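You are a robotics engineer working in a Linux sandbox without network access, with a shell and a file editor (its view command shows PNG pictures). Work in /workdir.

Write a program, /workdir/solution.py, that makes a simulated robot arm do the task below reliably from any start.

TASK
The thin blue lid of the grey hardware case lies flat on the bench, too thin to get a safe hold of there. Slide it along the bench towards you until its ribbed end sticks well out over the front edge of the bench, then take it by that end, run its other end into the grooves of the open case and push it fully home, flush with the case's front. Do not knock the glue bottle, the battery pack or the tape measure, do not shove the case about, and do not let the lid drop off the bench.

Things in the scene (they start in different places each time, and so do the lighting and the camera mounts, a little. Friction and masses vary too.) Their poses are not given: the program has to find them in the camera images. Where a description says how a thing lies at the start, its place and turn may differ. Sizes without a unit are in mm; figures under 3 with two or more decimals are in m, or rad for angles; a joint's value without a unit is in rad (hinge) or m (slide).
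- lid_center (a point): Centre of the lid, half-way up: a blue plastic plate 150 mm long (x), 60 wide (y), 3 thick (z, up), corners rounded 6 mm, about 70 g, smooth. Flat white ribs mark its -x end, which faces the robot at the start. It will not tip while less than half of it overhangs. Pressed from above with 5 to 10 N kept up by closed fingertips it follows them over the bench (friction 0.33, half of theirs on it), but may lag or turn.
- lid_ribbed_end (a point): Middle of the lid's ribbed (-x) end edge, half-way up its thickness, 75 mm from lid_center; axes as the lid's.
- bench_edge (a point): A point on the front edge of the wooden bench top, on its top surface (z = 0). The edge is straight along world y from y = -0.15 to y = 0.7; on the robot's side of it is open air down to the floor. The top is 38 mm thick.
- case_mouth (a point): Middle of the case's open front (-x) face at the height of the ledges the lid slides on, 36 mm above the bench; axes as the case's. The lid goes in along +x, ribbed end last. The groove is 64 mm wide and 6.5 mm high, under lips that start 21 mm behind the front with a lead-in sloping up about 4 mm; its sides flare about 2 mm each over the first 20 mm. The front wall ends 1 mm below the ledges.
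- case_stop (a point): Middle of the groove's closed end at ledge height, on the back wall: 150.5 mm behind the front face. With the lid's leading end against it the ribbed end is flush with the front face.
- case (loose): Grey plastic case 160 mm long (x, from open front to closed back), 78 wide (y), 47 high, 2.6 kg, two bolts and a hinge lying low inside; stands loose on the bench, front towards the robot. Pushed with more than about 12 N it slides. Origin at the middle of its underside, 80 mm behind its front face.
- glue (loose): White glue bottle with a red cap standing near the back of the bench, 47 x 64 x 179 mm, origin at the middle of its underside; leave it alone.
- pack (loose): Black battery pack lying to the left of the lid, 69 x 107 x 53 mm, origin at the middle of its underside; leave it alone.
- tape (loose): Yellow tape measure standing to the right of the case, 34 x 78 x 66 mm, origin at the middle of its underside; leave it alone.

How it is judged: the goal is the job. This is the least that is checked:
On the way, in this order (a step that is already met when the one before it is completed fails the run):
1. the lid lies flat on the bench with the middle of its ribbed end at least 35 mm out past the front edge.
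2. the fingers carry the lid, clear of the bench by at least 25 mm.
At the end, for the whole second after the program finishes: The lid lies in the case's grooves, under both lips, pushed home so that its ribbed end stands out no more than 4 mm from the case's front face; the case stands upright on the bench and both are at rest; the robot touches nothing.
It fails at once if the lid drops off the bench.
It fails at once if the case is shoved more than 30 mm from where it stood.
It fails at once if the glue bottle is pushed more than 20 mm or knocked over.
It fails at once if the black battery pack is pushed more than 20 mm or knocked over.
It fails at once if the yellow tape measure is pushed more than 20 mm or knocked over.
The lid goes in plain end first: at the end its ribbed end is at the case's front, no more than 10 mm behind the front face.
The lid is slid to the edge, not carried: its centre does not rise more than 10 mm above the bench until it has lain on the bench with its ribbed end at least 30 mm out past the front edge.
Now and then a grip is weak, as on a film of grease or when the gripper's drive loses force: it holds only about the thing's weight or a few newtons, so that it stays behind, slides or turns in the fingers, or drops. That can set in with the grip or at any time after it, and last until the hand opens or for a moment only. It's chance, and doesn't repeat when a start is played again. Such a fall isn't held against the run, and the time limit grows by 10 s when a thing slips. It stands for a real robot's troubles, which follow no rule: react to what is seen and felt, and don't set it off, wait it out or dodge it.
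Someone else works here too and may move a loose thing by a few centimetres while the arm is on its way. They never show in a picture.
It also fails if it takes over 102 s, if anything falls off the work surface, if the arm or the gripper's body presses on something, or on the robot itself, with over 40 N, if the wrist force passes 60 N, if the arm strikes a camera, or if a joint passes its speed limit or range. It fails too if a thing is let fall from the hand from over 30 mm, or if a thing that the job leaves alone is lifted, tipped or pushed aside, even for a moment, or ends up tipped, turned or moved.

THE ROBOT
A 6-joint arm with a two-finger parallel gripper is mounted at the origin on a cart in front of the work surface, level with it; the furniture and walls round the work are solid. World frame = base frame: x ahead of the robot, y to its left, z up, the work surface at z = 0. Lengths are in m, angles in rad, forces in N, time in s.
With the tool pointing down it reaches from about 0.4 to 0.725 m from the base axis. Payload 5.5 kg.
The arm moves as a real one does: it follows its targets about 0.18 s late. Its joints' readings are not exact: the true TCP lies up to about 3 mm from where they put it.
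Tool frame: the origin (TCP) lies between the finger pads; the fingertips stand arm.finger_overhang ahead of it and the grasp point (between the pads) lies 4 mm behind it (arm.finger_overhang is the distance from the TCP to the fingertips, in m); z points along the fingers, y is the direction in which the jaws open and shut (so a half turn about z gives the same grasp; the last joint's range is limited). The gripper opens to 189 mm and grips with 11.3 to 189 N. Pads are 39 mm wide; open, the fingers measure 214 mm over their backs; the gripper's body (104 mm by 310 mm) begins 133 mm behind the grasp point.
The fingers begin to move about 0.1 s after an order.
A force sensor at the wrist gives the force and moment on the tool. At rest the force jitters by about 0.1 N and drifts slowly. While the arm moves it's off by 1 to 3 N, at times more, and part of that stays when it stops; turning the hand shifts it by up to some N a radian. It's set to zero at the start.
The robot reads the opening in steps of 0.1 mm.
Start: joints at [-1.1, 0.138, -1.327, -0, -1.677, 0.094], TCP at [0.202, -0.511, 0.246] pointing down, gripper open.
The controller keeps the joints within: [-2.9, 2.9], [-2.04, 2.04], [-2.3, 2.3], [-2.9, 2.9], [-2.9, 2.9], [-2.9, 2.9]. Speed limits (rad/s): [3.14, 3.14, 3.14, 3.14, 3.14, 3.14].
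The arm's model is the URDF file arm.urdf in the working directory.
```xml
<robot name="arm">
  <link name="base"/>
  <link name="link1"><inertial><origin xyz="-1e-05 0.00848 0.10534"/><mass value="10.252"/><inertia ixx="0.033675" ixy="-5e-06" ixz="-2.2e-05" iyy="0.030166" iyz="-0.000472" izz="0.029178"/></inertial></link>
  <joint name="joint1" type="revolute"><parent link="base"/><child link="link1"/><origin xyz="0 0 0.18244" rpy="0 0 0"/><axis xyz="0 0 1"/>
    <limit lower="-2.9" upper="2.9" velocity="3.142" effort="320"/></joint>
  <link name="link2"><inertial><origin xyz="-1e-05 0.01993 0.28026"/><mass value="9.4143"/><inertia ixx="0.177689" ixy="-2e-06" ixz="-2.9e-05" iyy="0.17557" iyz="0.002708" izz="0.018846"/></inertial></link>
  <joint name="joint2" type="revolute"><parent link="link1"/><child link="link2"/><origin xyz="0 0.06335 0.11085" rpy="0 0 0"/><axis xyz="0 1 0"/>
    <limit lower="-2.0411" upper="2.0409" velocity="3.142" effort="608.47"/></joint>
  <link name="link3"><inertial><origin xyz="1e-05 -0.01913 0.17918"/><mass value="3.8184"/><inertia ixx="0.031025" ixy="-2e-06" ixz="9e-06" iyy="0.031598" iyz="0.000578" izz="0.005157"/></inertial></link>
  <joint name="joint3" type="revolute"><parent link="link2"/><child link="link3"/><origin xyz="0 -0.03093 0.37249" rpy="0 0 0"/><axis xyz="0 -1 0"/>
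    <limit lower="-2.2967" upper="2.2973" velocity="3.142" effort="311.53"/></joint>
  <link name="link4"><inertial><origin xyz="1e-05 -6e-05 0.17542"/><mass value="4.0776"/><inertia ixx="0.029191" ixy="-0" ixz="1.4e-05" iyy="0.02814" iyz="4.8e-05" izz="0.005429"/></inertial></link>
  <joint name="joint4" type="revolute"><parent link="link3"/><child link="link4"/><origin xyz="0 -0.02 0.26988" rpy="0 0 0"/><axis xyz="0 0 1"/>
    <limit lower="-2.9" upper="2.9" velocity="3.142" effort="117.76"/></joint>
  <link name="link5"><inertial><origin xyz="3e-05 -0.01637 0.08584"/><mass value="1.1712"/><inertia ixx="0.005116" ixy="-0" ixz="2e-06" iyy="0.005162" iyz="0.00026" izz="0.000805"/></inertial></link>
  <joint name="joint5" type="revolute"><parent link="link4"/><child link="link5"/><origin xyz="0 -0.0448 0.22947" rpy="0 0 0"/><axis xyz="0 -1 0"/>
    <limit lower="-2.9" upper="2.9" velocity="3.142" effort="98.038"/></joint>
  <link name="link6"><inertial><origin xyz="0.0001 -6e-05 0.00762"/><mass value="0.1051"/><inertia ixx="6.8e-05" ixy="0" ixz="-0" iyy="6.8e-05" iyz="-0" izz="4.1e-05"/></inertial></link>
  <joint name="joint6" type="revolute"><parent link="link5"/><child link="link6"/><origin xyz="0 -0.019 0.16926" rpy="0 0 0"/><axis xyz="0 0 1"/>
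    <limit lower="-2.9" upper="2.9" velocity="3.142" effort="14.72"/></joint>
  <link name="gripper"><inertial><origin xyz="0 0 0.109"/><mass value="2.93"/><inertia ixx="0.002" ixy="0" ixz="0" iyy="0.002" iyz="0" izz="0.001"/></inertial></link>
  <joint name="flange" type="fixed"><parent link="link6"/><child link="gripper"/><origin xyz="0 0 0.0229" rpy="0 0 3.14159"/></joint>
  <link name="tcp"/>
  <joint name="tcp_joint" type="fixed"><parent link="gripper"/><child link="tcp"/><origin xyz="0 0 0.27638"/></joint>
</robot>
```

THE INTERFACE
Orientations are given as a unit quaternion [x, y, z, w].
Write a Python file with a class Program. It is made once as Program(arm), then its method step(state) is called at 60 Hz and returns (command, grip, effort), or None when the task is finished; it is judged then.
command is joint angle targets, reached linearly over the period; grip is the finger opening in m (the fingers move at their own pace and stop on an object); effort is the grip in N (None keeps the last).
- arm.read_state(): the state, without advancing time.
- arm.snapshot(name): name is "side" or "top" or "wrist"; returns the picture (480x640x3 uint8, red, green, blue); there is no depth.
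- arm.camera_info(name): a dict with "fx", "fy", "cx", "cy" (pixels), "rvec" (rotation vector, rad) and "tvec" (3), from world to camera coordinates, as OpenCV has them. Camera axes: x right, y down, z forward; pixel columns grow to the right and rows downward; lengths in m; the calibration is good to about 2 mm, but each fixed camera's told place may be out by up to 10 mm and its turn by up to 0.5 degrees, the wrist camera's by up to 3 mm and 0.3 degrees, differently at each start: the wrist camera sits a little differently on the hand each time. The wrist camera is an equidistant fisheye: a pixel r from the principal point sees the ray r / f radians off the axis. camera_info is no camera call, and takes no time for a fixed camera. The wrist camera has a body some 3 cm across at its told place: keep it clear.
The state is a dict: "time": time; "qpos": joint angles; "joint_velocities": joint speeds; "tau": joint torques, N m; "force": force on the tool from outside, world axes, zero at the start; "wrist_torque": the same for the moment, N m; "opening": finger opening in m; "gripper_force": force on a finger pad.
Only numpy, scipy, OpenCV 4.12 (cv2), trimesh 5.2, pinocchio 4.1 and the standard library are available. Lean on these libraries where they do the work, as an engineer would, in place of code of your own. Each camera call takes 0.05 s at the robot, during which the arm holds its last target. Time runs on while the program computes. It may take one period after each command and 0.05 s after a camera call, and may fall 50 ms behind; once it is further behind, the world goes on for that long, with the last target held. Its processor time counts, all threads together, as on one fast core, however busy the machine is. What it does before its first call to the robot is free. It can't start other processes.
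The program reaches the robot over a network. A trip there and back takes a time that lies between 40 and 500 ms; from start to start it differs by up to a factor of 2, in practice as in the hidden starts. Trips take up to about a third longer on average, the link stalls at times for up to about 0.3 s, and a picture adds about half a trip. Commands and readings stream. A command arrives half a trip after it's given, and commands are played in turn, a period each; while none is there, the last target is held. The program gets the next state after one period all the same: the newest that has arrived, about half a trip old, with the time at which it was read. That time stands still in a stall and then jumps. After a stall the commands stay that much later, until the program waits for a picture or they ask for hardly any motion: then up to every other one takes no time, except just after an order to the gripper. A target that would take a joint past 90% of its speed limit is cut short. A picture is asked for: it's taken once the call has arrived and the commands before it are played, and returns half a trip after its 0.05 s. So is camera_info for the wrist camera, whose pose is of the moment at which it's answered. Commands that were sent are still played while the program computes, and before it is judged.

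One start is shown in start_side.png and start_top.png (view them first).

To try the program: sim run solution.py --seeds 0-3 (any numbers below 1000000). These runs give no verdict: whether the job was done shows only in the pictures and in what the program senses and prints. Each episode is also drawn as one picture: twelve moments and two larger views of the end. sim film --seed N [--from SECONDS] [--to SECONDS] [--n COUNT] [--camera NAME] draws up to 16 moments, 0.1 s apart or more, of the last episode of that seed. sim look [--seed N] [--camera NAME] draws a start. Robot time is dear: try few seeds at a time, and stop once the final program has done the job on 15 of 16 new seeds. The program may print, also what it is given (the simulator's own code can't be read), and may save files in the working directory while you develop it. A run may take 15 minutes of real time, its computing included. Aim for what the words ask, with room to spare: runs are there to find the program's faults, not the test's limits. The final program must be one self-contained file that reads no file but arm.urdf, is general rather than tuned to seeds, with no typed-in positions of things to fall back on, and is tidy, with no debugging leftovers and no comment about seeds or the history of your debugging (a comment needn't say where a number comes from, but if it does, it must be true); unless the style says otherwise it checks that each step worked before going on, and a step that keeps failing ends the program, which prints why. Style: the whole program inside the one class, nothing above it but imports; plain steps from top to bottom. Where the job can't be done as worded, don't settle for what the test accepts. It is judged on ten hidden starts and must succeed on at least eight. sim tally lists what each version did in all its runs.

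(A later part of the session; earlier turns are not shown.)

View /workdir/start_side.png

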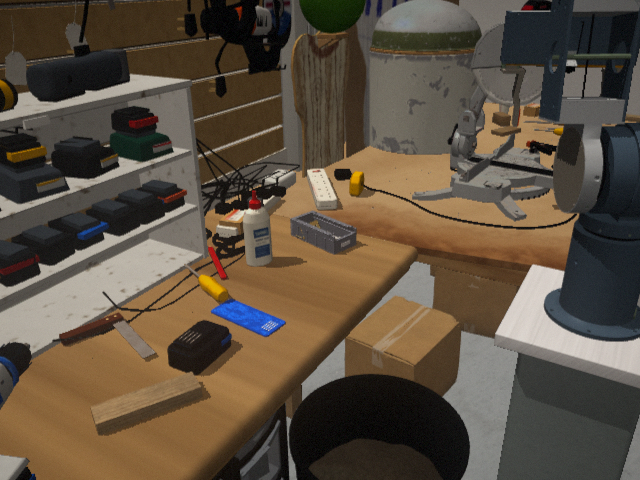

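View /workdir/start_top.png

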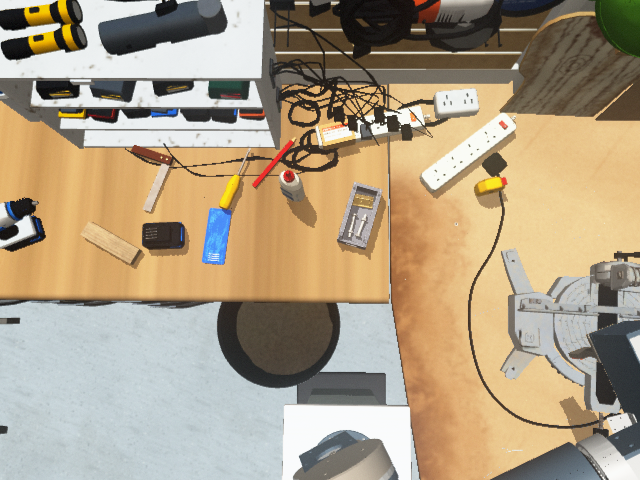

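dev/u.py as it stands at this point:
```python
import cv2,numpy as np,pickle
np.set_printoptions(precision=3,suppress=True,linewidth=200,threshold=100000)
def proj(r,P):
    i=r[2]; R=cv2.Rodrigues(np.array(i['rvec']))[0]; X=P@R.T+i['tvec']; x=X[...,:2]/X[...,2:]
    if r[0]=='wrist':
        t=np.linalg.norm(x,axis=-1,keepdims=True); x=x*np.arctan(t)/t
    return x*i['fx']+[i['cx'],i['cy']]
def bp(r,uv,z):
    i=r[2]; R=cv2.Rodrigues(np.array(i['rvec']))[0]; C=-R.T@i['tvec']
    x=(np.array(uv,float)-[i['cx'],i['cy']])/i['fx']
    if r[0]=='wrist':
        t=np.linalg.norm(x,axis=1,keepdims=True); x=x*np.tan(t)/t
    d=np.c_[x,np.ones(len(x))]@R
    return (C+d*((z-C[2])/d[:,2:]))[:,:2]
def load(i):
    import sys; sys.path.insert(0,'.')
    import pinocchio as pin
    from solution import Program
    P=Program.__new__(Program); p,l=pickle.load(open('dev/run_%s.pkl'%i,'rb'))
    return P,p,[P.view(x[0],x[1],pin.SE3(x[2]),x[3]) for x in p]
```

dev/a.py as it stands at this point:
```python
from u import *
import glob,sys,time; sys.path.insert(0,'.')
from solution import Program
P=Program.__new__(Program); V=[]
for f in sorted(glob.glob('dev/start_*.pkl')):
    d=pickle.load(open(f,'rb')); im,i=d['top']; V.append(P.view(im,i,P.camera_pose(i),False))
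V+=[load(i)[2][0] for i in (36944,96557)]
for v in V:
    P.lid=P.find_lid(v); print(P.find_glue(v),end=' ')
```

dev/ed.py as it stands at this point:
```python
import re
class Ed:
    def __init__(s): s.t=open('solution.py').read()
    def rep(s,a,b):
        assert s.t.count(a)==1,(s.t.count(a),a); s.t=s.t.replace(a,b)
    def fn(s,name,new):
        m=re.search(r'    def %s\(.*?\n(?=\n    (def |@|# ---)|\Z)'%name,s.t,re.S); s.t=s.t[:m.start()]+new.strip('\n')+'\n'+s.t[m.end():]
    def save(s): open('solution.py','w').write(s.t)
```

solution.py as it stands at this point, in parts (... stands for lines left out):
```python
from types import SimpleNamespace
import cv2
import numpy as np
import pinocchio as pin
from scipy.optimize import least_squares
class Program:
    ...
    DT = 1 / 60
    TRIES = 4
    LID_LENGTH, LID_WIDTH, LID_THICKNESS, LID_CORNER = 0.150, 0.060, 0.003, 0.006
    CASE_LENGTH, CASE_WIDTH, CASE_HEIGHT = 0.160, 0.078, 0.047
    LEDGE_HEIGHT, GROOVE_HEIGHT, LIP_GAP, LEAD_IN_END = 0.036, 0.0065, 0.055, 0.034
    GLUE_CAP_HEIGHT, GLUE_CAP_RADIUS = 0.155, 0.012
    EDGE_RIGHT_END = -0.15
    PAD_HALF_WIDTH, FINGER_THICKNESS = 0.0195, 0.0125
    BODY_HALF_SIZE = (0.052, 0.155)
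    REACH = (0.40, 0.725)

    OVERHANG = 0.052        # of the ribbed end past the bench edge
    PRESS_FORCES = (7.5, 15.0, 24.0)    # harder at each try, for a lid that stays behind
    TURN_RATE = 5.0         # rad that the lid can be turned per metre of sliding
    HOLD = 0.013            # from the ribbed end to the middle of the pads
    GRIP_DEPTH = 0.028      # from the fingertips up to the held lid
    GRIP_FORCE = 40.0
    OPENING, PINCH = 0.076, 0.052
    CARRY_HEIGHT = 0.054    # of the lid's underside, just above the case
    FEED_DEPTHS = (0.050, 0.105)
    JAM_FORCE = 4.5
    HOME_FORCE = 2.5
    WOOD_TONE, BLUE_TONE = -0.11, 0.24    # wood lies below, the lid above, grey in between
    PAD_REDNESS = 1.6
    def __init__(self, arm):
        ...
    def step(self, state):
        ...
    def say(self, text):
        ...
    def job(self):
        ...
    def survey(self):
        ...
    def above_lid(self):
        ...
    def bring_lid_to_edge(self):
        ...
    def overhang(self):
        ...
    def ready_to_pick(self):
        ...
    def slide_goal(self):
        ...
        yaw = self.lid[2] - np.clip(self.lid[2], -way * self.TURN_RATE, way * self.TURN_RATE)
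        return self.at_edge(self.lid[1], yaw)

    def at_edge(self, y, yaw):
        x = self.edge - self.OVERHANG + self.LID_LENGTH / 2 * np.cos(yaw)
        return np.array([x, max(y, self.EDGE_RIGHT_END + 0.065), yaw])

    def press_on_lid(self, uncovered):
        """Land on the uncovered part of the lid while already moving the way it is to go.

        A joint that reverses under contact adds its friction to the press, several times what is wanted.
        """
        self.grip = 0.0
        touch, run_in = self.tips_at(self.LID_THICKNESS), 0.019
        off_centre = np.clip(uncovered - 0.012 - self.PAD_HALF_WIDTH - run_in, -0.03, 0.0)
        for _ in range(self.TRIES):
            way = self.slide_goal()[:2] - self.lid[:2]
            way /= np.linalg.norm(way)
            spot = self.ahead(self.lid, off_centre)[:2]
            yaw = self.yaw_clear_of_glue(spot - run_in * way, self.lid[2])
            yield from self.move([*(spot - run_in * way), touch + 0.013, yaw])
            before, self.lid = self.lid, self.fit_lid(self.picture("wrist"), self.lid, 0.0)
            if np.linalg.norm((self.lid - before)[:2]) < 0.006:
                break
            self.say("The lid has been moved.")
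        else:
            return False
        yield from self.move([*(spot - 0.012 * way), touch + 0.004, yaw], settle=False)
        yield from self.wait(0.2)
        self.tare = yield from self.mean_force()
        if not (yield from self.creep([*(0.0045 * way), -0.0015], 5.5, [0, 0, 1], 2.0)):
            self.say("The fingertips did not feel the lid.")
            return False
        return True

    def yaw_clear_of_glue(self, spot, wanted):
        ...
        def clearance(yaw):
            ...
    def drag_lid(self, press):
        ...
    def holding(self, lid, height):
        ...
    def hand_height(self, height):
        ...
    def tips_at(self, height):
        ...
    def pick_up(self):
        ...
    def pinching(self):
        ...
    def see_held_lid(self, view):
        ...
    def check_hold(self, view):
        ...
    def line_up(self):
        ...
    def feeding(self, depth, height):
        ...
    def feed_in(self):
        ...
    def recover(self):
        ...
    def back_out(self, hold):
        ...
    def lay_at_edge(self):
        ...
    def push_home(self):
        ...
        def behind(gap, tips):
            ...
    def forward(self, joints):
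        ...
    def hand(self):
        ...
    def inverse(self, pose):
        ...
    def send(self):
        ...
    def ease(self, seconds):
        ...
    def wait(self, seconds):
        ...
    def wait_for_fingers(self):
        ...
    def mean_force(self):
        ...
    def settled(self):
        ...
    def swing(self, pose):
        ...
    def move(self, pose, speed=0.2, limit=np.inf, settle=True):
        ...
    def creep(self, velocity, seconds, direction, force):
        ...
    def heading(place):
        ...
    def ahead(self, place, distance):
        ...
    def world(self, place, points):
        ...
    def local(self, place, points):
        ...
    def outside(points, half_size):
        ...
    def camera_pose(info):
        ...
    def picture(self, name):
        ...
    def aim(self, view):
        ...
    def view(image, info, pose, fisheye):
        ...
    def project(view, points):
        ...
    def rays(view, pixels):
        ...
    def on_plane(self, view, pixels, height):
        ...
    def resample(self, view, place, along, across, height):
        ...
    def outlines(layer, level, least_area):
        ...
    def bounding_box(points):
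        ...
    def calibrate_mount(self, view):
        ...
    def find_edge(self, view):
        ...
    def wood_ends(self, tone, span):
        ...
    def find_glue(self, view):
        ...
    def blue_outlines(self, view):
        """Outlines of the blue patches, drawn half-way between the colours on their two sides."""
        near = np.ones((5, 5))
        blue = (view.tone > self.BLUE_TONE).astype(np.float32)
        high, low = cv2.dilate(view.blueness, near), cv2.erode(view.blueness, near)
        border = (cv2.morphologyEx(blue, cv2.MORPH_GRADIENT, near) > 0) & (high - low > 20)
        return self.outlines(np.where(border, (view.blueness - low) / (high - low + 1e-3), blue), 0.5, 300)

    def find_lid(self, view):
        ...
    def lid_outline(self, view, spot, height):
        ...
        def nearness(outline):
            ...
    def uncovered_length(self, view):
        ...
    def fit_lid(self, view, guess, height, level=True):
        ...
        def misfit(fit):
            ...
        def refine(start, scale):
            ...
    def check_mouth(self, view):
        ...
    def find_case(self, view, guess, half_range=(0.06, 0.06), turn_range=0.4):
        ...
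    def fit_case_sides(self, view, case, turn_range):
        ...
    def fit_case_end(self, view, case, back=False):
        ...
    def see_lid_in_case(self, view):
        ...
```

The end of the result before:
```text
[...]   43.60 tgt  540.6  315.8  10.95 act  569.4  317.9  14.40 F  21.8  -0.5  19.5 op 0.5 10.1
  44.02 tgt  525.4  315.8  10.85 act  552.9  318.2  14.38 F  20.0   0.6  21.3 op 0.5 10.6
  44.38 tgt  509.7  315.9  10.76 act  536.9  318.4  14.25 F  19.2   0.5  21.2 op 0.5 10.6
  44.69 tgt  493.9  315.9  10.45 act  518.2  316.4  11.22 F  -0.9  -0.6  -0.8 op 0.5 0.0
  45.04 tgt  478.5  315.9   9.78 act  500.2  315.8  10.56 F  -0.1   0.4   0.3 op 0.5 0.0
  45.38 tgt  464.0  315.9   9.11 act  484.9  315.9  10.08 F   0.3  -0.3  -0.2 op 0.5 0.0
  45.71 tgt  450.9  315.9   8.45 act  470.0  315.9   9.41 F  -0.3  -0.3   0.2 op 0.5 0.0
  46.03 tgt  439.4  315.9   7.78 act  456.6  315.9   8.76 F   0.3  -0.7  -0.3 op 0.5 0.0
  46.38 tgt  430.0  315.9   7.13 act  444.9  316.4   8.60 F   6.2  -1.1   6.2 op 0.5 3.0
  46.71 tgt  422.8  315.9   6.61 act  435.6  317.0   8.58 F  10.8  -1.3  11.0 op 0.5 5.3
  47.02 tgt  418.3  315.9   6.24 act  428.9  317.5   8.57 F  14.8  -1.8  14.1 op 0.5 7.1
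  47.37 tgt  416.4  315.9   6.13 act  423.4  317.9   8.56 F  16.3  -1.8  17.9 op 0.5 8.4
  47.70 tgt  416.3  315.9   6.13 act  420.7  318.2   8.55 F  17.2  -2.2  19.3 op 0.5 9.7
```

```bash
cd /workdir; cat > dev/a.py <<'E'
from u import *
import glob
for f in glob.glob('dev/run_*.pkl'):
    P,p,v=load(f[8:-4]); o=[]
    for k in (0,3):
        L=P.find_lid(v[k]); w=v[k]; w.light=w.blueness
        t,b=P.resample(w,L,np.arange(-.068,.02,.001),np.array([-.027,.027]),.003)
        ft,fb=P.resample(w,(0,0,0),np.arange(.375,.39,.002),np.arange(.42,.5,.002),0)
        o+=[*np.percentile(t,[2,50]),np.percentile(b,2),np.nanmedian(ft),np.nanmedian(fb)]
    print(f,np.array(o),np.percentile(w.tone[400:],[50,99.9]))
E
python3 dev/a.py
```

```text
dev/run_55064.pkl [  0.479   0.532 157.587   0.082  31.725   0.378   0.385 110.546   0.045  15.681] [0.108 0.125]
dev/run_70392.pkl [  0.444   0.477 147.202   0.004   1.837   0.262   0.292  66.983  -0.011  -4.328] [0.081 0.092]
dev/run_25461.pkl [  0.475   0.513 154.596   0.087  34.959   0.344   0.361  97.867   0.047  18.222] [0.078 0.095]
dev/run_40790.pkl [  0.561   0.595 164.874  -0.041 -17.344   0.328   0.336  98.175  -0.031 -11.176] [0.067 0.077]
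dev/run_36944.pkl [  0.376   0.402 129.975   0.017   6.565   0.334   0.361  98.721   0.009   3.053] [0.074 0.087]
dev/run_77393.pkl [  0.421   0.452 137.201   0.065  23.639   0.381   0.402 106.583   0.033  10.047] [0.11  0.127]
dev/run_96557.pkl [  0.348   0.431 129.349   0.059  24.348   0.28    0.32  101.147   0.029  10.813] [0.111 0.127]
dev/run_71587.pkl [  0.56    0.591 170.372   0.062  24.251   0.395   0.413 111.36    0.027   9.85 ] [0.084 0.102]
dev/run_53629.pkl [  0.522   0.57  165.014  -0.007  -2.876   0.424   0.441 117.281  -0.003  -0.9  ] [0.103 0.116]
dev/run_20367.pkl [  0.393   0.451 139.529  -0.011  -4.825   0.371   0.414 116.323  -0.013  -4.848] [0.085 0.1  ]
```

```bash
cd /workdir; cat > dev/e12.py <<'E'
from ed import Ed
e=Ed()
e.rep("        blue = (view.tone > self.BLUE_TONE).astype(np.float32)\n","        glaring = (view.tone > 0.15) & (view.blueness > 45)\n        blue = ((view.tone > self.BLUE_TONE) | glaring).astype(np.float32)\n")
e.rep("(7.5, 15.0, 24.0)","(7.5, 10.0, 20.0)")
e.save()
E
python3 dev/e12.py; sed -n '/--- plane geometry/,$p' solution.py; awk 'length>120' solution.py; sim run solution.py --seeds 200-207 | tee dev/f1.txt
```

```text
    # ---------------------------------------------------------------- plane geometry

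    @staticmethod
    def heading(place):
        return np.array([np.cos(place[2]), np.sin(place[2])])

    def ahead(self, place, distance):
        return np.array([*(place[:2] + distance * self.heading(place)), place[2]])

    def world(self, place, points):
        c, s = self.heading(place)
        return np.asarray(points) @ [[c, s], [-s, c]] + place[:2]

    def local(self, place, points):
        c, s = self.heading(place)
        return (np.asarray(points) - place[:2]) @ [[c, -s], [s, c]]

    @staticmethod
    def outside(points, half_size):
        """Signed distance of points from a rectangle about the origin."""
        excess = np.abs(points) - half_size
        return np.linalg.norm(np.maximum(excess, 0), axis=-1) + np.minimum(excess.max(axis=-1), 0)

    # ---------------------------------------------------------------- cameras

    @staticmethod
    def camera_pose(info):
        return pin.SE3(cv2.Rodrigues(np.array(info["rvec"]))[0], np.array(info["tvec"])).inverse()

    def picture(self, name):
        image = self.arm.snapshot(name)
        self.state = self.arm.read_state()
        if name != "wrist":
            info = self.arm.camera_info(name)
            return self.view(image, info, self.camera_pose(info), False)
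        hand = self.hand()
        self.seen_from = np.array([*hand.translation[:2], pin.rpy.matrixToRpy(hand.rotation)[2]])
        view = self.view(image, self.wrist_info, None, True)
        view.joints = np.array(self.state["qpos"])
        return self.aim(view)

    def aim(self, view):
        """Give a wrist picture its camera pose by the latest calibration."""
        view.pose = self.forward(view.joints + self.joint_error) * self.mount
        view.pose.translation[2] -= self.height_error
        return view

    @staticmethod
    def view(image, info, pose, fisheye):
        """A picture with its camera. The tone, blue against red, hardly changes in shadow."""
        red, green, blue = cv2.split(cv2.GaussianBlur(image.astype(np.float32), (0, 0), 0.6))
        return SimpleNamespace(tone=(blue - red) / (blue + red + 10), light=np.log(green + 10), blueness=blue - red,
                               redness=red / (np.maximum(green, blue) + 5), pose=pose, fisheye=fisheye,
                               focal=np.array([info["fx"], info["fy"]]), centre=np.array([info["cx"], info["cy"]]))

    @staticmethod
    def project(view, points):
        rays = (points - view.pose.translation) @ view.pose.rotation
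        flat = rays[..., :2] / rays[..., 2:]
        if view.fisheye:
            radius = np.linalg.norm(flat, axis=-1, keepdims=True) + 1e-9
            flat *= np.arctan(radius) / radius
        return flat * view.focal + view.centre

    @staticmethod
    def rays(view, pixels):
        flat = (pixels - view.centre) / view.focal
        if view.fisheye:
            angle = np.linalg.norm(flat, axis=-1, keepdims=True) + 1e-9
            flat *= np.tan(angle) / angle
        return np.insert(flat, 2, 1.0, axis=-1) @ view.pose.rotation.T

    def on_plane(self, view, pixels, height):
        rays, eye = self.rays(view, pixels), view.pose.translation
        return eye[:2] + rays[..., :2] * (height - eye[2]) / rays[..., 2:]

    def resample(self, view, place, along, across, height):
        """Tone and light on a level grid in a place's axes; NaN where the camera cannot see."""
        grid = self.world(place, np.dstack(np.meshgrid(along, across, indexing="ij")))
        pixels = self.project(view, np.insert(grid, 2, height, axis=-1)).astype(np.float32)
        return [cv2.remap(layer, pixels, None, cv2.INTER_LINEAR, borderValue=np.nan)
                for layer in (view.tone, view.light)]

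    @staticmethod
    def outlines(layer, level, least_area):
        """Outlines, to a third of a pixel, of the patches where a layer exceeds a level."""
        mask = cv2.resize(layer, None, fx=3, fy=3, interpolation=cv2.INTER_LINEAR) > level
        contours, _ = cv2.findContours(mask.astype(np.uint8), cv2.RETR_EXTERNAL, cv2.CHAIN_APPROX_NONE)
        return [(c[:, 0] - 1) / 3 for c in contours if cv2.contourArea(c) > 9 * least_area]

    @staticmethod
    def bounding_box(points):
        """Place, length and width of the smallest rectangle round the points."""
        (x, y), (length, width), angle = cv2.minAreaRect((1000 * points).astype(np.float32))
        if length < width:
            length, width, angle = width, length, angle + 90
        return np.array([x / 1000, y / 1000, np.radians((angle + 90) % 180 - 90)]), length / 1000, width / 1000

    # ---------------------------------------------------------------- finding things

    def calibrate_mount(self, view):
        """Shift the wrist camera so that the corner of the closed red pads is seen where it is."""
        hand = self.hand()
        corner = hand.act(np.array([self.PAD_HALF_WIDTH, 0.0, self.arm.finger_overhang]))
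        expected = self.project(view, corner)
        pads = np.argwhere(view.redness > self.PAD_REDNESS)[:, ::-1]
        pads = pads[np.all(np.abs(pads - expected) < (14, 20), axis=1)]
        if len(pads) < 40:
            raise RuntimeError("the wrist camera does not see the closed finger pads")
        seen = self.on_plane(view, np.array([pads[:, 0].mean(), pads[:, 1].min() - 0.5]), corner[2])
        self.mount.translation += hand.rotation.T @ [*(corner[:2] - seen), 0.0]

    def find_edge(self, view):
        """The x and the apparent yaw of the line where the wood ends, on the robot's side of the lid."""
        along, across = np.arange(-0.27, -0.005, 0.0005), np.arange(-0.25, 0.25, 0.005)
        found = []
        for yaw in np.arange(-0.05, 0.05, 0.002):
            tone, _ = self.resample(view, (*self.lid[:2], yaw), along, across, 0.0)
            profile = self.wood_ends(tone[::-1], 4).mean(axis=1)[::-1]
            found.append((profile.max(), self.lid[0] + along[profile.argmax()], yaw))
        strength, x, yaw = max(found)
        if strength < 0.2:
            raise RuntimeError("the bench edge is not to be seen")
        return x, yaw

    def wood_ends(self, tone, span):
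        """How clearly, from 0 to 1, wood gives way to something grey going down the rows."""
        padded = np.pad(tone, ((span, span), (0, 0)), constant_values=np.nan)
        before, after = padded[:-2 * span], padded[2 * span:]
        rise = np.tanh(np.maximum(after - before, 0) / 0.25)
        return np.where((before < 0) & (after < self.BLUE_TONE), rise, 0.0)

    def find_glue(self, view):
        """The bottle's cap: the best match for a red disc of its size, within the hand's reach."""
        radius = self.GLUE_CAP_RADIUS * view.focal[0] / (view.pose.translation[2] - self.GLUE_CAP_HEIGHT)
        distance = np.hypot(*np.mgrid[-15:16, -15:16]) / radius
        disc, ring = distance < 1, (distance > 1.3) & (distance < 2)
        match = cv2.filter2D((view.redness > 1.9).astype(np.float32), -1, disc / disc.sum() - ring / ring.sum())
        rows, columns = np.nonzero(match > 0.45)
        places = self.on_plane(view, np.column_stack([columns, rows]), self.GLUE_CAP_HEIGHT)
        near = np.linalg.norm(places, axis=1) < self.REACH[1] + self.BODY_HALF_SIZE[1]
        near &= places[:, 1] > self.EDGE_RIGHT_END
        if not near.any():
            raise RuntimeError("the glue bottle is not to be seen")
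        return places[near][match[rows, columns][near].argmax()]

    def blue_outlines(self, view):
        """Outlines of the blue patches, drawn half-way between the colours on their two sides."""
        near = np.ones((5, 5))
        glaring = (view.tone > 0.15) & (view.blueness > 45)
        blue = ((view.tone > self.BLUE_TONE) | glaring).astype(np.float32)
        high, low = cv2.dilate(view.blueness, near), cv2.erode(view.blueness, near)
        border = (cv2.morphologyEx(blue, cv2.MORPH_GRADIENT, near) > 0) & (high - low > 20)
        return self.outlines(np.where(border, (view.blueness - low) / (high - low + 1e-3), blue), 0.5, 300)

    def find_lid(self, view):
        """The blue patch that has the size of the lid lying on the bench."""
        for outline in self.blue_outlines(view):
            place, length, width = self.bounding_box(self.on_plane(view, outline, self.LID_THICKNESS))
            if abs(length - self.LID_LENGTH) < 0.02 and abs(width - self.LID_WIDTH) < 0.012:
                return self.fit_lid(view, place, 0.0)
        raise RuntimeError("the lid is not to be seen lying on the bench")

    def lid_outline(self, view, spot, height):
        """The outline of the blue patch at a spot, or else of the nearest within 60 mm."""
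        def nearness(outline):
            points = self.on_plane(view, outline, height) - spot
            return cv2.pointPolygonTest((1000 * points).astype(np.float32), (0, 0), True)
        outlines = self.blue_outlines(view)
        if not outlines or max(map(nearness, outlines)) < -60:
            raise RuntimeError("the lid is out of sight")
        return max(outlines, key=nearness)

    def uncovered_length(self, view):
        """How far from its centre towards its plain end nothing reaches over the lid."""
        half = np.array([self.LID_LENGTH, self.LID_WIDTH]) / 2
        outline = self.lid_outline(view, self.lid[:2], self.LID_THICKNESS)
        points = self.local(self.lid, self.on_plane(view, outline, self.LID_THICKNESS))
        covered = (self.outside(points, half) < -0.004) & (points[:, 0] > -0.02)
        return points[covered, 0].min(initial=half[0])

    def fit_lid(self, view, guess, height, level=True):
        """Fit a lid whose plain end is in view: its place, then its height where it is held and at the plain end."""
        top = height + self.LID_THICKNESS
        half = np.array([self.LID_LENGTH, self.LID_WIDTH]) / 2
        outline = self.lid_outline(view, self.ahead(guess, 0.06)[:2], top)[::4]
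        points = self.local(guess, self.on_plane(view, outline, top))
        end = points[points[:, 0] > points[:, 0].max() - 0.025]
        centre = self.world(guess, [end[:, 0].max() - half[0], (end[:, 1].min() + end[:, 1].max()) / 2])
        columns, rows = np.round(outline).astype(int).T
        beside_pads = cv2.dilate(view.redness, np.ones((9, 9)))[rows, columns] > self.PAD_REDNESS
        rays, eye = self.rays(view, outline[~beside_pads]), view.pose.translation

        def misfit(fit):
            held_end, plain_end = (height, height) if level else fit[3:]
            drop = np.clip((held_end - plain_end) / (self.LID_LENGTH - self.HOLD), -0.9, 0.9)
            axes = pin.rpy.rpyToMatrix(0.0, np.arcsin(drop), fit[2])
            origin = (eye - [*fit[:2], plain_end + half[0] * drop + self.LID_THICKNESS]) @ axes
            turned = rays @ axes
            hits = origin[:2] - turned[:, :2] * origin[2] / turned[:, 2:]
            return self.outside(hits, half - self.LID_CORNER) - self.LID_CORNER

        def refine(start, scale):
            return least_squares(misfit, start, loss="cauchy", f_scale=scale, x_scale=[1, 1, 15, 4, 4][:len(start)],
                                 max_nfev=40)

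        heights = [] if level else [height, height]
        starts = [*guess, *heights], refine([*centre, guess[2], *heights], 0.004).x
        return min((refine(start, 0.0005) for start in starts), key=lambda result: result.cost).x

    def check_mouth(self, view):
        """Whether the case's front, seen from before it, is where it was. If so, refine its place."""
        case, sides = self.fit_case_sides(view, self.case, 0.0)
        case, front = self.fit_case_end(view, case)
        if sides < 0.45 or front < 0.12 or np.linalg.norm((case - self.case)[:2]) > 0.0085:
            return False
        self.case = case
        return True

    def find_case(self, view, guess, half_range=(0.06, 0.06), turn_range=0.4):
        """The best match for a grey box with wood round it, within range of a guess, fitted to its edges."""
        around = self.ahead(guess, self.CASE_LENGTH / 2)
        cell, rim = 0.003, 4
        box = np.ones((round(self.CASE_LENGTH / cell), round(self.CASE_WIDTH / cell) | 1), np.float32)
        box[rim:-rim, rim:-rim] = 0.3
        template = np.pad(box, rim, constant_values=-1)
        margin = 0.12
        along, across = (np.arange(-half - margin, half + margin, cell) for half in half_range)
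        tone, _ = self.resample(view, around, along, across, self.CASE_HEIGHT)
        grey = np.where(tone < self.BLUE_TONE, np.clip((tone - self.WOOD_TONE) / 0.04, -1, 1), 0).astype(np.float32)
        allowed = np.outer(np.abs(along) < half_range[0], np.abs(across) < half_range[1])
        canvas = np.pad(template, [((81 - size) // 2,) * 2 for size in template.shape])
        found = []
        for turn in np.arange(-turn_range, turn_range + 1e-6, 0.04):
            kernel = cv2.warpAffine(canvas, cv2.getRotationMatrix2D((40, 40), np.degrees(turn), 1), (81, 81))
            match = cv2.filter2D(grey, -1, kernel) / np.abs(template).sum()
            _, score, _, (column, row) = cv2.minMaxLoc(match, allowed.astype(np.uint8))
            found.append((score, *self.world(around, [along[row], across[column]]), around[2] + turn))
        score, *centre = max(found)
        if score < 0.4:
            raise RuntimeError("the case is not to be seen")
        case, _ = self.fit_case_sides(view, self.ahead(centre, -self.CASE_LENGTH / 2), 0.06)
        return self.fit_case_end(view, case)[0]

    def fit_case_sides(self, view, case, turn_range):
        """Shift and turn the case's place onto the edges of its lips. Also return how clear they are."""
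        cell, span = 0.0002, 4
        along, across = np.arange(0.02, 0.15, 0.002), np.arange(-250, 251) * cell
        shifts = np.arange(-45, 46)
        outer, inner = round(self.CASE_WIDTH / 2 / cell), round(self.LIP_GAP / 2 / cell)
        middle = self.ahead(case, along.mean())
        found = []
        for turn in np.arange(-turn_range, turn_range + 1e-6, 0.002):
            place = self.ahead(middle + [0, 0, turn], -along.mean())
            tone, light = (layer.T for layer in self.resample(view, place, along, across, self.CASE_HEIGHT))
            right = self.wood_ends(tone, span).sum(axis=1)
            left = self.wood_ends(tone[::-1], span).sum(axis=1)[::-1]
            lines = 0.3 * np.nansum(np.tanh(np.abs(np.roll(light, span, 0) - np.roll(light, -span, 0)) / 0.4), axis=1)
            at = 250 + shifts
            score = right[at - outer] + left[at + outer] + lines[at - inner] + lines[at + inner]
            clarity = score.max() / max(2 * np.isfinite(tone[250]).sum(), 1)
            found.append((score.max(), clarity, *self.world(place, [0.0, shifts[score.argmax()] * cell]), place[2]))
        _, clarity, *place = max(found)
        return np.array(place), clarity

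    def fit_case_end(self, view, case, back=False):
        """Shift the case's place lengthwise onto its front or back outline. Also return how clear that is."""
        if back:
            shifts, across = np.arange(0.02, -0.02, -0.0002), np.r_[-0.037:-0.031:0.001, 0.032:0.038:0.001]
            distance, height = self.CASE_LENGTH, self.CASE_HEIGHT
        else:
            shifts, across = np.arange(-0.012, 0.012, 0.0002), np.arange(-0.036, 0.037, 0.001)
            sees_front_face = self.local(case, view.pose.translation[:2])[0] < 0
            distance, height = 0.0, 0.0 if sees_front_face else self.LEDGE_HEIGHT
        tone, _ = self.resample(view, case, distance + shifts, across, height)
        clarity = self.wood_ends(tone, 4).mean(axis=1)
        return self.ahead(case, shifts[clarity.argmax()]), clarity.max()

    def see_lid_in_case(self, view):
        """How deep the lid's plain end is in the case, and whether the lips cover its sides."""
        top = self.LEDGE_HEIGHT + self.LID_THICKNESS
        outline = self.lid_outline(view, self.case[:2], top)
        along, across = self.local(self.case, self.on_plane(view, outline, top)).T
        depth = np.median(along[along > along.max() - 0.004])
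        sides = across[along > self.LEAD_IN_END]
        return depth, depth > self.LEAD_IN_END + 0.005 and np.ptp(sides) < self.LID_WIDTH
                placed = (yield from self.press_on_lid(self.uncovered_length(view))) and (yield from self.drag_lid(press))
seed 200: ran (51.9 s, 1.04 s of it while the program computed)
  peaks (forces smoothed over 0.04 s; joint_speed as a share of its limit): {'wrist_N': 8.62, 'joint_speed': 0.31}
  printed:
     21.7 s  The ribbed end overhangs by 51 mm.
     39.9 s  The lid is 104 mm into the grooves.
     50.4 s  The ribbed end stands -0.8 mm out of the case.
     50.4 s  The lid is home.
seed 201: ran (51.13 s, 0.88 s of it while the program computed)
  peaks (forces smoothed over 0.04 s; joint_speed as a share of its limit): {'wrist_N': 9.44, 'joint_speed': 0.31}
  printed:
     21.4 s  The ribbed end overhangs by 51 mm.
     38.8 s  The lid is 105 mm into the grooves.
     49.6 s  The ribbed end stands -0.6 mm out of the case.
     49.6 s  The lid is home.
seed 202: ran (64.39 s, 1.02 s of it while the program computed)
  peaks (forces smoothed over 0.04 s; joint_speed as a share of its limit): {'wrist_N': 8.25, 'joint_speed': 0.29}
  printed:
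     22.6 s  The ribbed end overhangs by 51 mm.
     28.1 s  The lid has slipped out of the fingers.
     34.1 s  The ribbed end overhangs by 54 mm.
     51.8 s  The lid is 105 mm into the grooves.
     62.9 s  The ribbed end stands -0.9 mm out of the case.
     62.9 s  The lid is home.
seed 203: ran (55.78 s, 1.41 s of it while the program computed)
  peaks (forces smoothed over 0.04 s; joint_speed as a share of its limit): {'wrist_N': 10.53, 'joint_speed': 0.3}; upsets: ['lid was moved 23 mm at 9.8 s']
  printed:
     11.7 s  The lid has been moved.
     25.1 s  The ribbed end overhangs by 52 mm.
     42.9 s  The lid is 104 mm into the grooves.
     54.2 s  The ribbed end stands -0.3 mm out of the case.
     54.2 s  The lid is home.
seed 204: ran (50.68 s, 0.92 s of it while the program computed)
  peaks (forces smoothed over 0.04 s; joint_speed as a share of its limit): {'wrist_N': 7.76, 'joint_speed': 0.29}
  printed:
     22.1 s  The ribbed end overhangs by 51 mm.
     39.2 s  The lid is 105 mm into the grooves.
     49.2 s  The ribbed end stands -0.4 mm out of the case.
     49.2 s  The lid is home.
seed 205: ran (62.58 s, 0.88 s of it while the program computed)
  peaks (forces smoothed over 0.04 s; joint_speed as a share of its limit): {'wrist_N': 9.53, 'joint_speed': 0.29}; upsets: ['lid was moved 21 mm at 5.6 s']
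  printed:
     21.0 s  The ribbed end overhangs by 51 mm.
     27.3 s  The lid has slipped out of the fingers.
     33.2 s  The ribbed end overhangs by 52 mm.
     50.8 s  The lid is 105 mm into the grooves.
     61.1 s  The ribbed end stands -0.7 mm out of the case.
     61.1 s  The lid is home.
seed 206: ran (50.83 s, 0.88 s of it while the program computed)
  peaks (forces smoothed over 0.04 s; joint_speed as a share of its limit): {'wrist_N': 8.02, 'joint_speed': 0.29}; upsets: ['lid was moved 22 mm at 8.4 s']
  printed:
     10.1 s  The lid has been moved.
     23.0 s  The ribbed end overhangs by 51 mm.
     39.5 s  The lid is 105 mm into the grooves.
     49.4 s  The ribbed end stands 0.1 mm out of the case.
     49.4 s  The lid is home.
seed 207: ran (48.86 s, 1.07 s of it while the program computed)
  peaks (forces smoothed over 0.04 s; joint_speed as a share of its limit): {'wrist_N': 8.37, 'joint_speed': 0.29}; upsets: ['lid was moved 16 mm at 5.1 s']
  printed:
     20.5 s  The ribbed end overhangs by 51 mm.
     37.5 s  The lid is 105 mm into the grooves.
     47.4 s  The ribbed end stands 0.5 mm out of the case.
     47.4 s  The lid is home.
seed 200 drawn, picture: /workdir/pics/film_51_200.png
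seed 201 drawn, picture: /workdir/pics/film_51_201.png
seed 202 drawn, picture: /workdir/pics/film_51_202.png
seed 203 drawn, picture: /workdir/pics/film_51_203.png
seed 204 drawn, picture: /workdir/pics/film_51_204.png
seed 205 drawn, picture: /workdir/pics/film_51_205.png
seed 206 drawn, picture: /workdir/pics/film_51_206.png
seed 207 drawn, picture: /workdir/pics/film_51_207.png
8 run
```

```bash
cd /workdir; cat > dev/e13.py <<'E'
from ed import Ed
e=Ed()
e.rep("self.press_on_lid(self.uncovered_length(view))","self.press_on_lid(view)")
e.rep("def press_on_lid(self, uncovered):","def press_on_lid(self, view):")
e.rep("        off_centre = np.clip(uncovered - 0.012 - self.PAD_HALF_WIDTH - run_in, -0.03, 0.0)\n","")
e.rep("            spot = self.ahead(self.lid, off_centre)[:2]\n",'''            room = self.uncovered_length(view) - 0.012 - self.PAD_HALF_WIDTH - run_in
            spot = self.ahead(self.lid, np.clip(room, -0.03, 0.0))[:2]
''')
e.rep('''            self.say("The lid has been moved.")
''','''            self.say("The lid has been moved.")
            yield from self.move(self.above_lid())
            view = self.picture("wrist")
            self.lid = self.find_lid(view)
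''')
e.save()
E
python3 dev/e13.py; sim run solution.py --seeds 300-307 | tee dev/f2.txt | grep -v -e printed -e drawn
```

View /workdir/pics/film_51_202.png

```text
seed 300: ran (49.58 s, 1.09 s of it while the program computed)
  peaks (forces smoothed over 0.04 s; joint_speed as a share of its limit): {'wrist_N': 9.36, 'joint_speed': 0.3}; upsets: ['lid was moved 15 mm at 5.9 s']
     20.8 s  The ribbed end overhangs by 51 mm.
     38.4 s  The lid is 105 mm into the grooves.
     48.1 s  The ribbed end stands -0.0 mm out of the case.
     48.1 s  The lid is home.
seed 301: ran (78.53 s, 1.07 s of it while the program computed)
  peaks (forces smoothed over 0.04 s; joint_speed as a share of its limit): {'wrist_N': 7.45, 'joint_speed': 0.3}; upsets: ['lid was moved 23 mm at 4.9 s']
     22.0 s  The ribbed end overhangs by 51 mm.
     27.6 s  The lid has slipped out of the fingers.
     33.1 s  The ribbed end overhangs by 51 mm.
     38.8 s  The lid has slipped in the fingers.
     49.8 s  The ribbed end overhangs by 49 mm.
     67.0 s  The lid is 105 mm into the grooves.
     77.0 s  The ribbed end stands -0.2 mm out of the case.
     77.0 s  The lid is home.
seed 302: ran (49.14 s, 1.08 s of it while the program computed)
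  peaks (forces smoothed over 0.04 s; joint_speed as a share of its limit): {'wrist_N': 7.91, 'joint_speed': 0.29}; upsets: ['lid was moved 35 mm at 5.8 s']
     19.9 s  The ribbed end overhangs by 51 mm.
     37.4 s  The lid is 105 mm into the grooves.
     47.7 s  The ribbed end stands -0.8 mm out of the case.
     47.7 s  The lid is home.
seed 303: ran (49.34 s, 1.12 s of it while the program computed)
  peaks (forces smoothed over 0.04 s; joint_speed as a share of its limit): {'wrist_N': 7.96, 'joint_speed': 0.28}
     20.0 s  The ribbed end overhangs by 51 mm.
     37.0 s  The lid is 105 mm into the grooves.
     47.9 s  The ribbed end stands 0.7 mm out of the case.
     47.9 s  The lid is home.
seed 304: ran (52.69 s, 1.08 s of it while the program computed)
  peaks (forces smoothed over 0.04 s; joint_speed as a share of its limit): {'wrist_N': 7.79, 'joint_speed': 0.3}
     22.7 s  The ribbed end overhangs by 51 mm.
     40.1 s  The lid is 104 mm into the grooves.
     51.2 s  The ribbed end stands 0.0 mm out of the case.
     51.2 s  The lid is home.
seed 305: ran (52.83 s, 1.15 s of it while the program computed)
  peaks (forces smoothed over 0.04 s; joint_speed as a share of its limit): {'wrist_N': 10.38, 'joint_speed': 0.29}; upsets: ['lid was moved 32 mm at 5.8 s']
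     21.7 s  The ribbed end overhangs by 51 mm.
     40.4 s  The lid is 105 mm into the grooves.
     51.2 s  The ribbed end stands -0.6 mm out of the case.
     51.2 s  The lid is home.
seed 306: ran (50.73 s, 1.07 s of it while the program computed)
  peaks (forces smoothed over 0.04 s; joint_speed as a share of its limit): {'wrist_N': 8.86, 'joint_speed': 0.29}; upsets: ['lid was moved 31 mm at 5.0 s']
     21.1 s  The ribbed end overhangs by 51 mm.
     38.5 s  The lid is 105 mm into the grooves.
     49.2 s  The ribbed end stands -0.1 mm out of the case.
     49.2 s  The lid is home.
seed 307: ran (52.17 s, 0.97 s of it while the program computed)
  peaks (forces smoothed over 0.04 s; joint_speed as a share of its limit): {'wrist_N': 10.15, 'joint_speed': 0.3}
     23.4 s  The ribbed end overhangs by 51 mm.
     40.7 s  The lid is 105 mm into the grooves.
     50.7 s  The ribbed end stands -0.7 mm out of the case.
     50.7 s  The lid is home.
8 run
```

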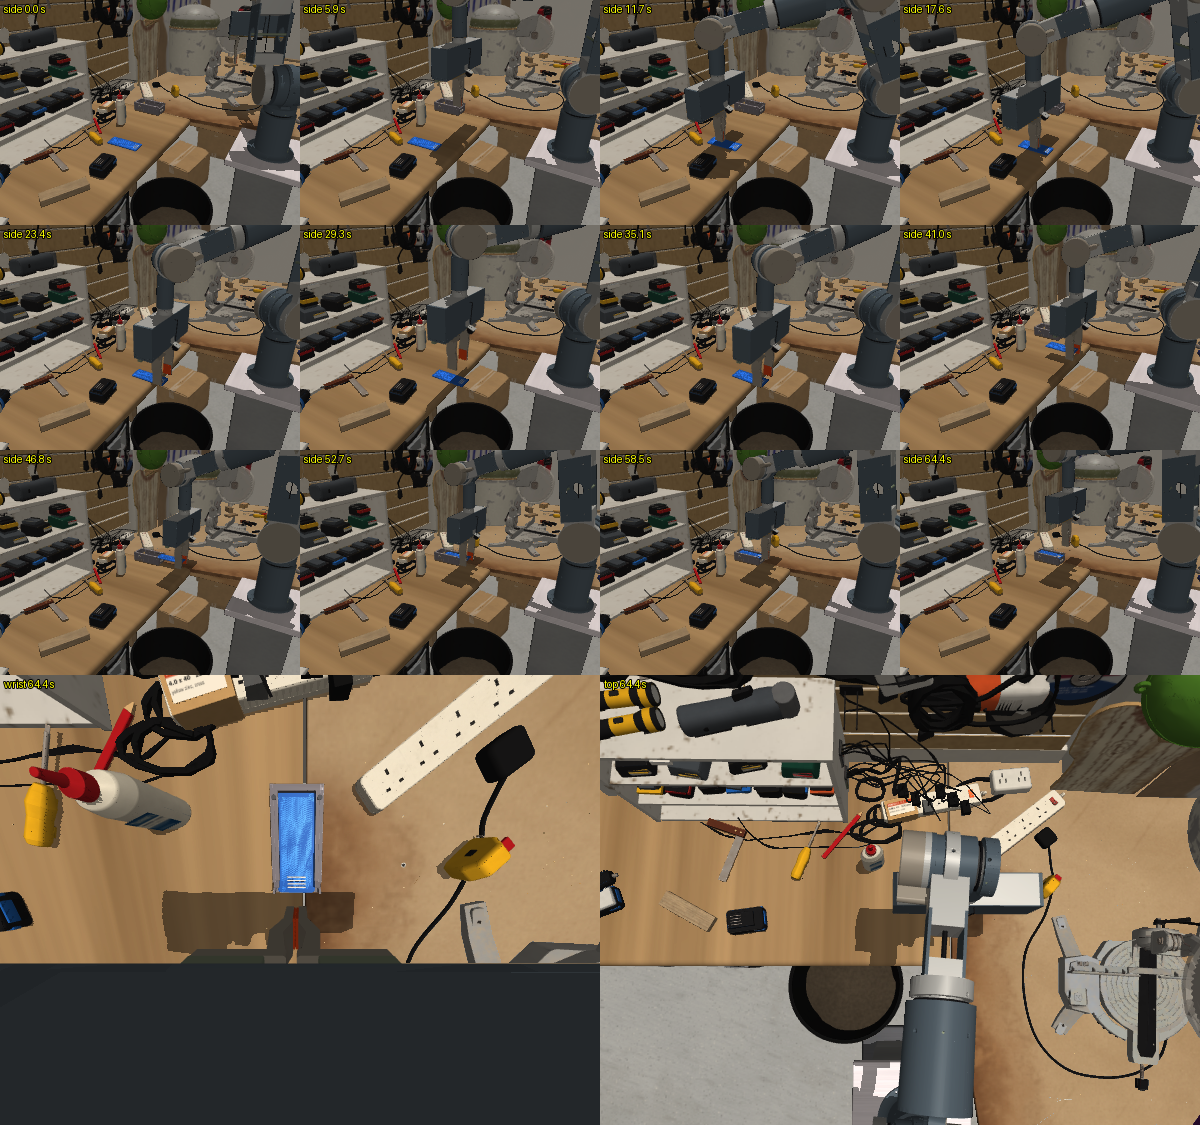

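```bash
cd /workdir; sim run solution.py --seeds 308-315 | tee -a dev/f2.txt | grep -v -e printed -e drawn; sim run solution.py --seeds 203; python3 - <<'E'
import cv2,re,numpy as np
W=[]
for s,f in re.findall(r'seed (\d+) drawn, picture: (\S+)',open('dev/f2.txt').read()):
    im=cv2.imread(f)
    t=np.hstack([im[760:940,230:370],im[45:225,70:220],im[495:675,970:1120]])
    W.append(cv2.putText(t.copy(),s,(2,14),0,.5,(0,255,255),2))
cv2.imwrite('dev/w.png',np.vstack([np.hstack(W[i:i+4]) for i in range(0,16,4)]))
E
sim tally | tail -15; grep -n -i -e dbg -e seed solution.py; awk 'length>120' solution.py
```

View /workdir/dev/w.png

```text
seed 308: ran (52.45 s, 1.12 s of it while the program computed)
  peaks (forces smoothed over 0.04 s; joint_speed as a share of its limit): {'wrist_N': 9.02, 'joint_speed': 0.29}; upsets: ['lid was moved 21 mm at 6.0 s']
     22.5 s  The ribbed end overhangs by 51 mm.
     40.6 s  The lid is 105 mm into the grooves.
     50.9 s  The ribbed end stands -0.8 mm out of the case.
     50.9 s  The lid is home.
seed 309: ran (47.9 s, 1.14 s of it while the program computed)
  peaks (forces smoothed over 0.04 s; joint_speed as a share of its limit): {'wrist_N': 10.6, 'joint_speed': 0.29}
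     19.6 s  The ribbed end overhangs by 51 mm.
     36.3 s  The lid is 105 mm into the grooves.
     46.4 s  The ribbed end stands -0.3 mm out of the case.
     46.4 s  The lid is home.
seed 310: ran (51.53 s, 1.14 s of it while the program computed)
  peaks (forces smoothed over 0.04 s; joint_speed as a share of its limit): {'wrist_N': 8.25, 'joint_speed': 0.29}
     21.9 s  The ribbed end overhangs by 51 mm.
     39.6 s  The lid is 105 mm into the grooves.
     50.0 s  The ribbed end stands -0.4 mm out of the case.
     50.0 s  The lid is home.
seed 311: ran (51.65 s, 1.1 s of it while the program computed)
  peaks (forces smoothed over 0.04 s; joint_speed as a share of its limit): {'wrist_N': 8.51, 'joint_speed': 0.29}
     21.2 s  The ribbed end overhangs by 52 mm.
     38.7 s  The lid is 104 mm into the grooves.
     50.1 s  The ribbed end stands -0.3 mm out of the case.
     50.1 s  The lid is home.
seed 312: ran (50.93 s, 0.85 s of it while the program computed)
  peaks (forces smoothed over 0.04 s; joint_speed as a share of its limit): {'wrist_N': 9.58, 'joint_speed': 0.28}; upsets: ['lid was moved 31 mm at 6.1 s']
     21.3 s  The ribbed end overhangs by 51 mm.
     38.8 s  The lid is 105 mm into the grooves.
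     49.4 s  The ribbed end stands 0.2 mm out of the case.
     49.4 s  The lid is home.
seed 313: ran (52.12 s, 1.12 s of it while the program computed)
  peaks (forces smoothed over 0.04 s; joint_speed as a share of its limit): {'wrist_N': 8.21, 'joint_speed': 0.3}; upsets: ['lid was moved 16 mm at 5.8 s']
     23.0 s  The ribbed end overhangs by 51 mm.
     40.8 s  The lid is 106 mm into the grooves.
     50.6 s  The ribbed end stands -0.9 mm out of the case.
     50.6 s  The lid is home.
seed 314: ran (52.11 s, 1.23 s of it while the program computed)
  peaks (forces smoothed over 0.04 s; joint_speed as a share of its limit): {'wrist_N': 8.54, 'joint_speed': 0.3}; upsets: ['lid was moved 18 mm at 6.1 s']
     21.9 s  The ribbed end overhangs by 51 mm.
     40.4 s  The lid is 106 mm into the grooves.
     50.6 s  The ribbed end stands -0.3 mm out of the case.
     50.6 s  The lid is home.
seed 315: ran (64.98 s, 0.95 s of it while the program computed)
  peaks (forces smoothed over 0.04 s; joint_speed as a share of its limit): {'wrist_N': 7.56, 'joint_speed': 0.29}
     21.1 s  The ribbed end overhangs by 51 mm.
     26.5 s  The lid has slipped in the fingers.
     37.1 s  The ribbed end overhangs by 45 mm.
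     53.8 s  The lid is 105 mm into the grooves.
     63.5 s  The ribbed end stands -0.4 mm out of the case.
     63.5 s  The lid is home.
8 run
seed 203: ran (58.48 s, 0.92 s of it while the program computed)
  peaks (forces smoothed over 0.04 s; joint_speed as a share of its limit): {'wrist_N': 9.16, 'joint_speed': 0.29}; upsets: ['lid was moved 23 mm at 9.4 s']
  printed:
     11.2 s  The lid has been moved.
     27.6 s  The ribbed end overhangs by 52 mm.
     45.5 s  The lid is 104 mm into the grooves.
     57.0 s  The ribbed end stands -0.5 mm out of the case.
     57.0 s  The lid is home.
seed 203 drawn, picture: /workdir/pics/film_68_203.png
1 run
version 1, dev/probe.py: 14 runs, on seeds 0-13; peak wrist force 0 N, highest fall 0 mm, largest shift of a thing to be left alone 1 mm
version 2, dev/probe2.py: 1 runs, on seeds 0; peak wrist force 38 N, highest fall 0 mm, largest shift of a thing to be left alone 0 mm
version 3, dev/wrap.py: 1 runs, on seeds 0; peak wrist force 11 N, highest fall 11 mm, largest shift of a thing to be left alone 0 mm
version 4, dev/wrap.py: 1 runs, on seeds 1; peak wrist force 61 N, highest fall 0 mm, largest shift of a thing to be left alone 1 mm
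version 5, dev/wrap.py: 11 runs, on seeds 1-7,100,105; peak wrist force 66 N, highest fall 2 mm, largest shift of a thing to be left alone 12 mm
version 6, dev/inj.py: 6 runs, on seeds 3-7; peak wrist force 37 N, highest fall 28 mm, largest shift of a thing to be left alone 1 mm
version 7, solution.py: 6 runs, on seeds 100-105; peak wrist force 66 N, highest fall 0 mm, largest shift of a thing to be left alone 0 mm
version 8, dev/inj2.py: 2 runs, on seeds 100,105; peak wrist force 16 N, highest fall 0 mm, largest shift of a thing to be left alone 0 mm
version 9, dev/wrap.py: 1 runs, on seeds 105; peak wrist force 29 N, highest fall 0 mm, largest shift of a thing to be left alone 0 mm
version 10, solution.py: 8 runs, on seeds 200-207; peak wrist force 10 N, highest fall 3 mm, largest shift of a thing to be left alone 0 mm
version 11, solution.py as it stands: 17 runs, on seeds 203,300-315; peak wrist force 11 N, highest fall 2 mm, largest shift of a thing to be left alone 1 mm
```

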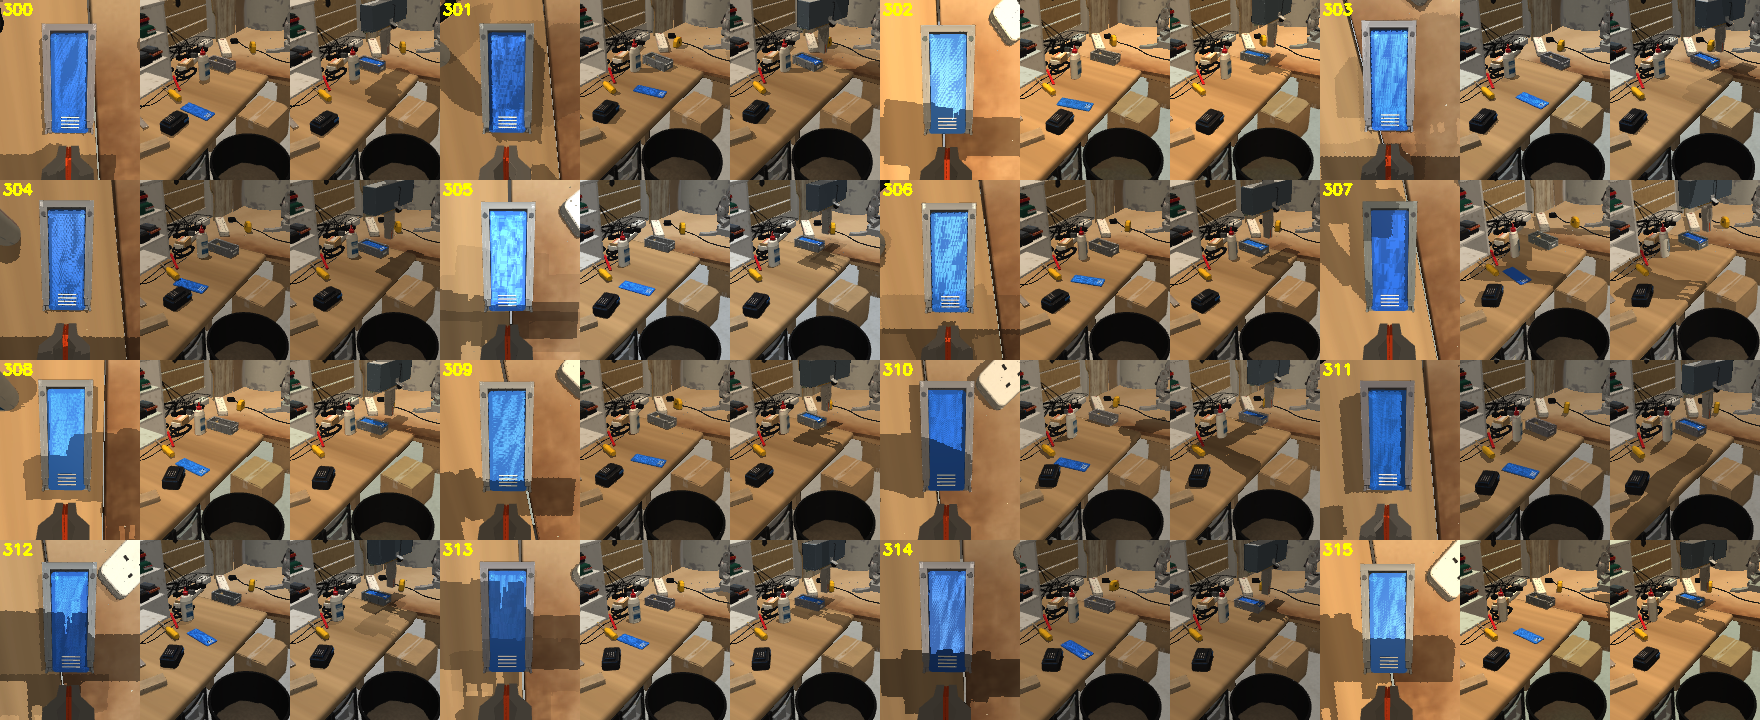

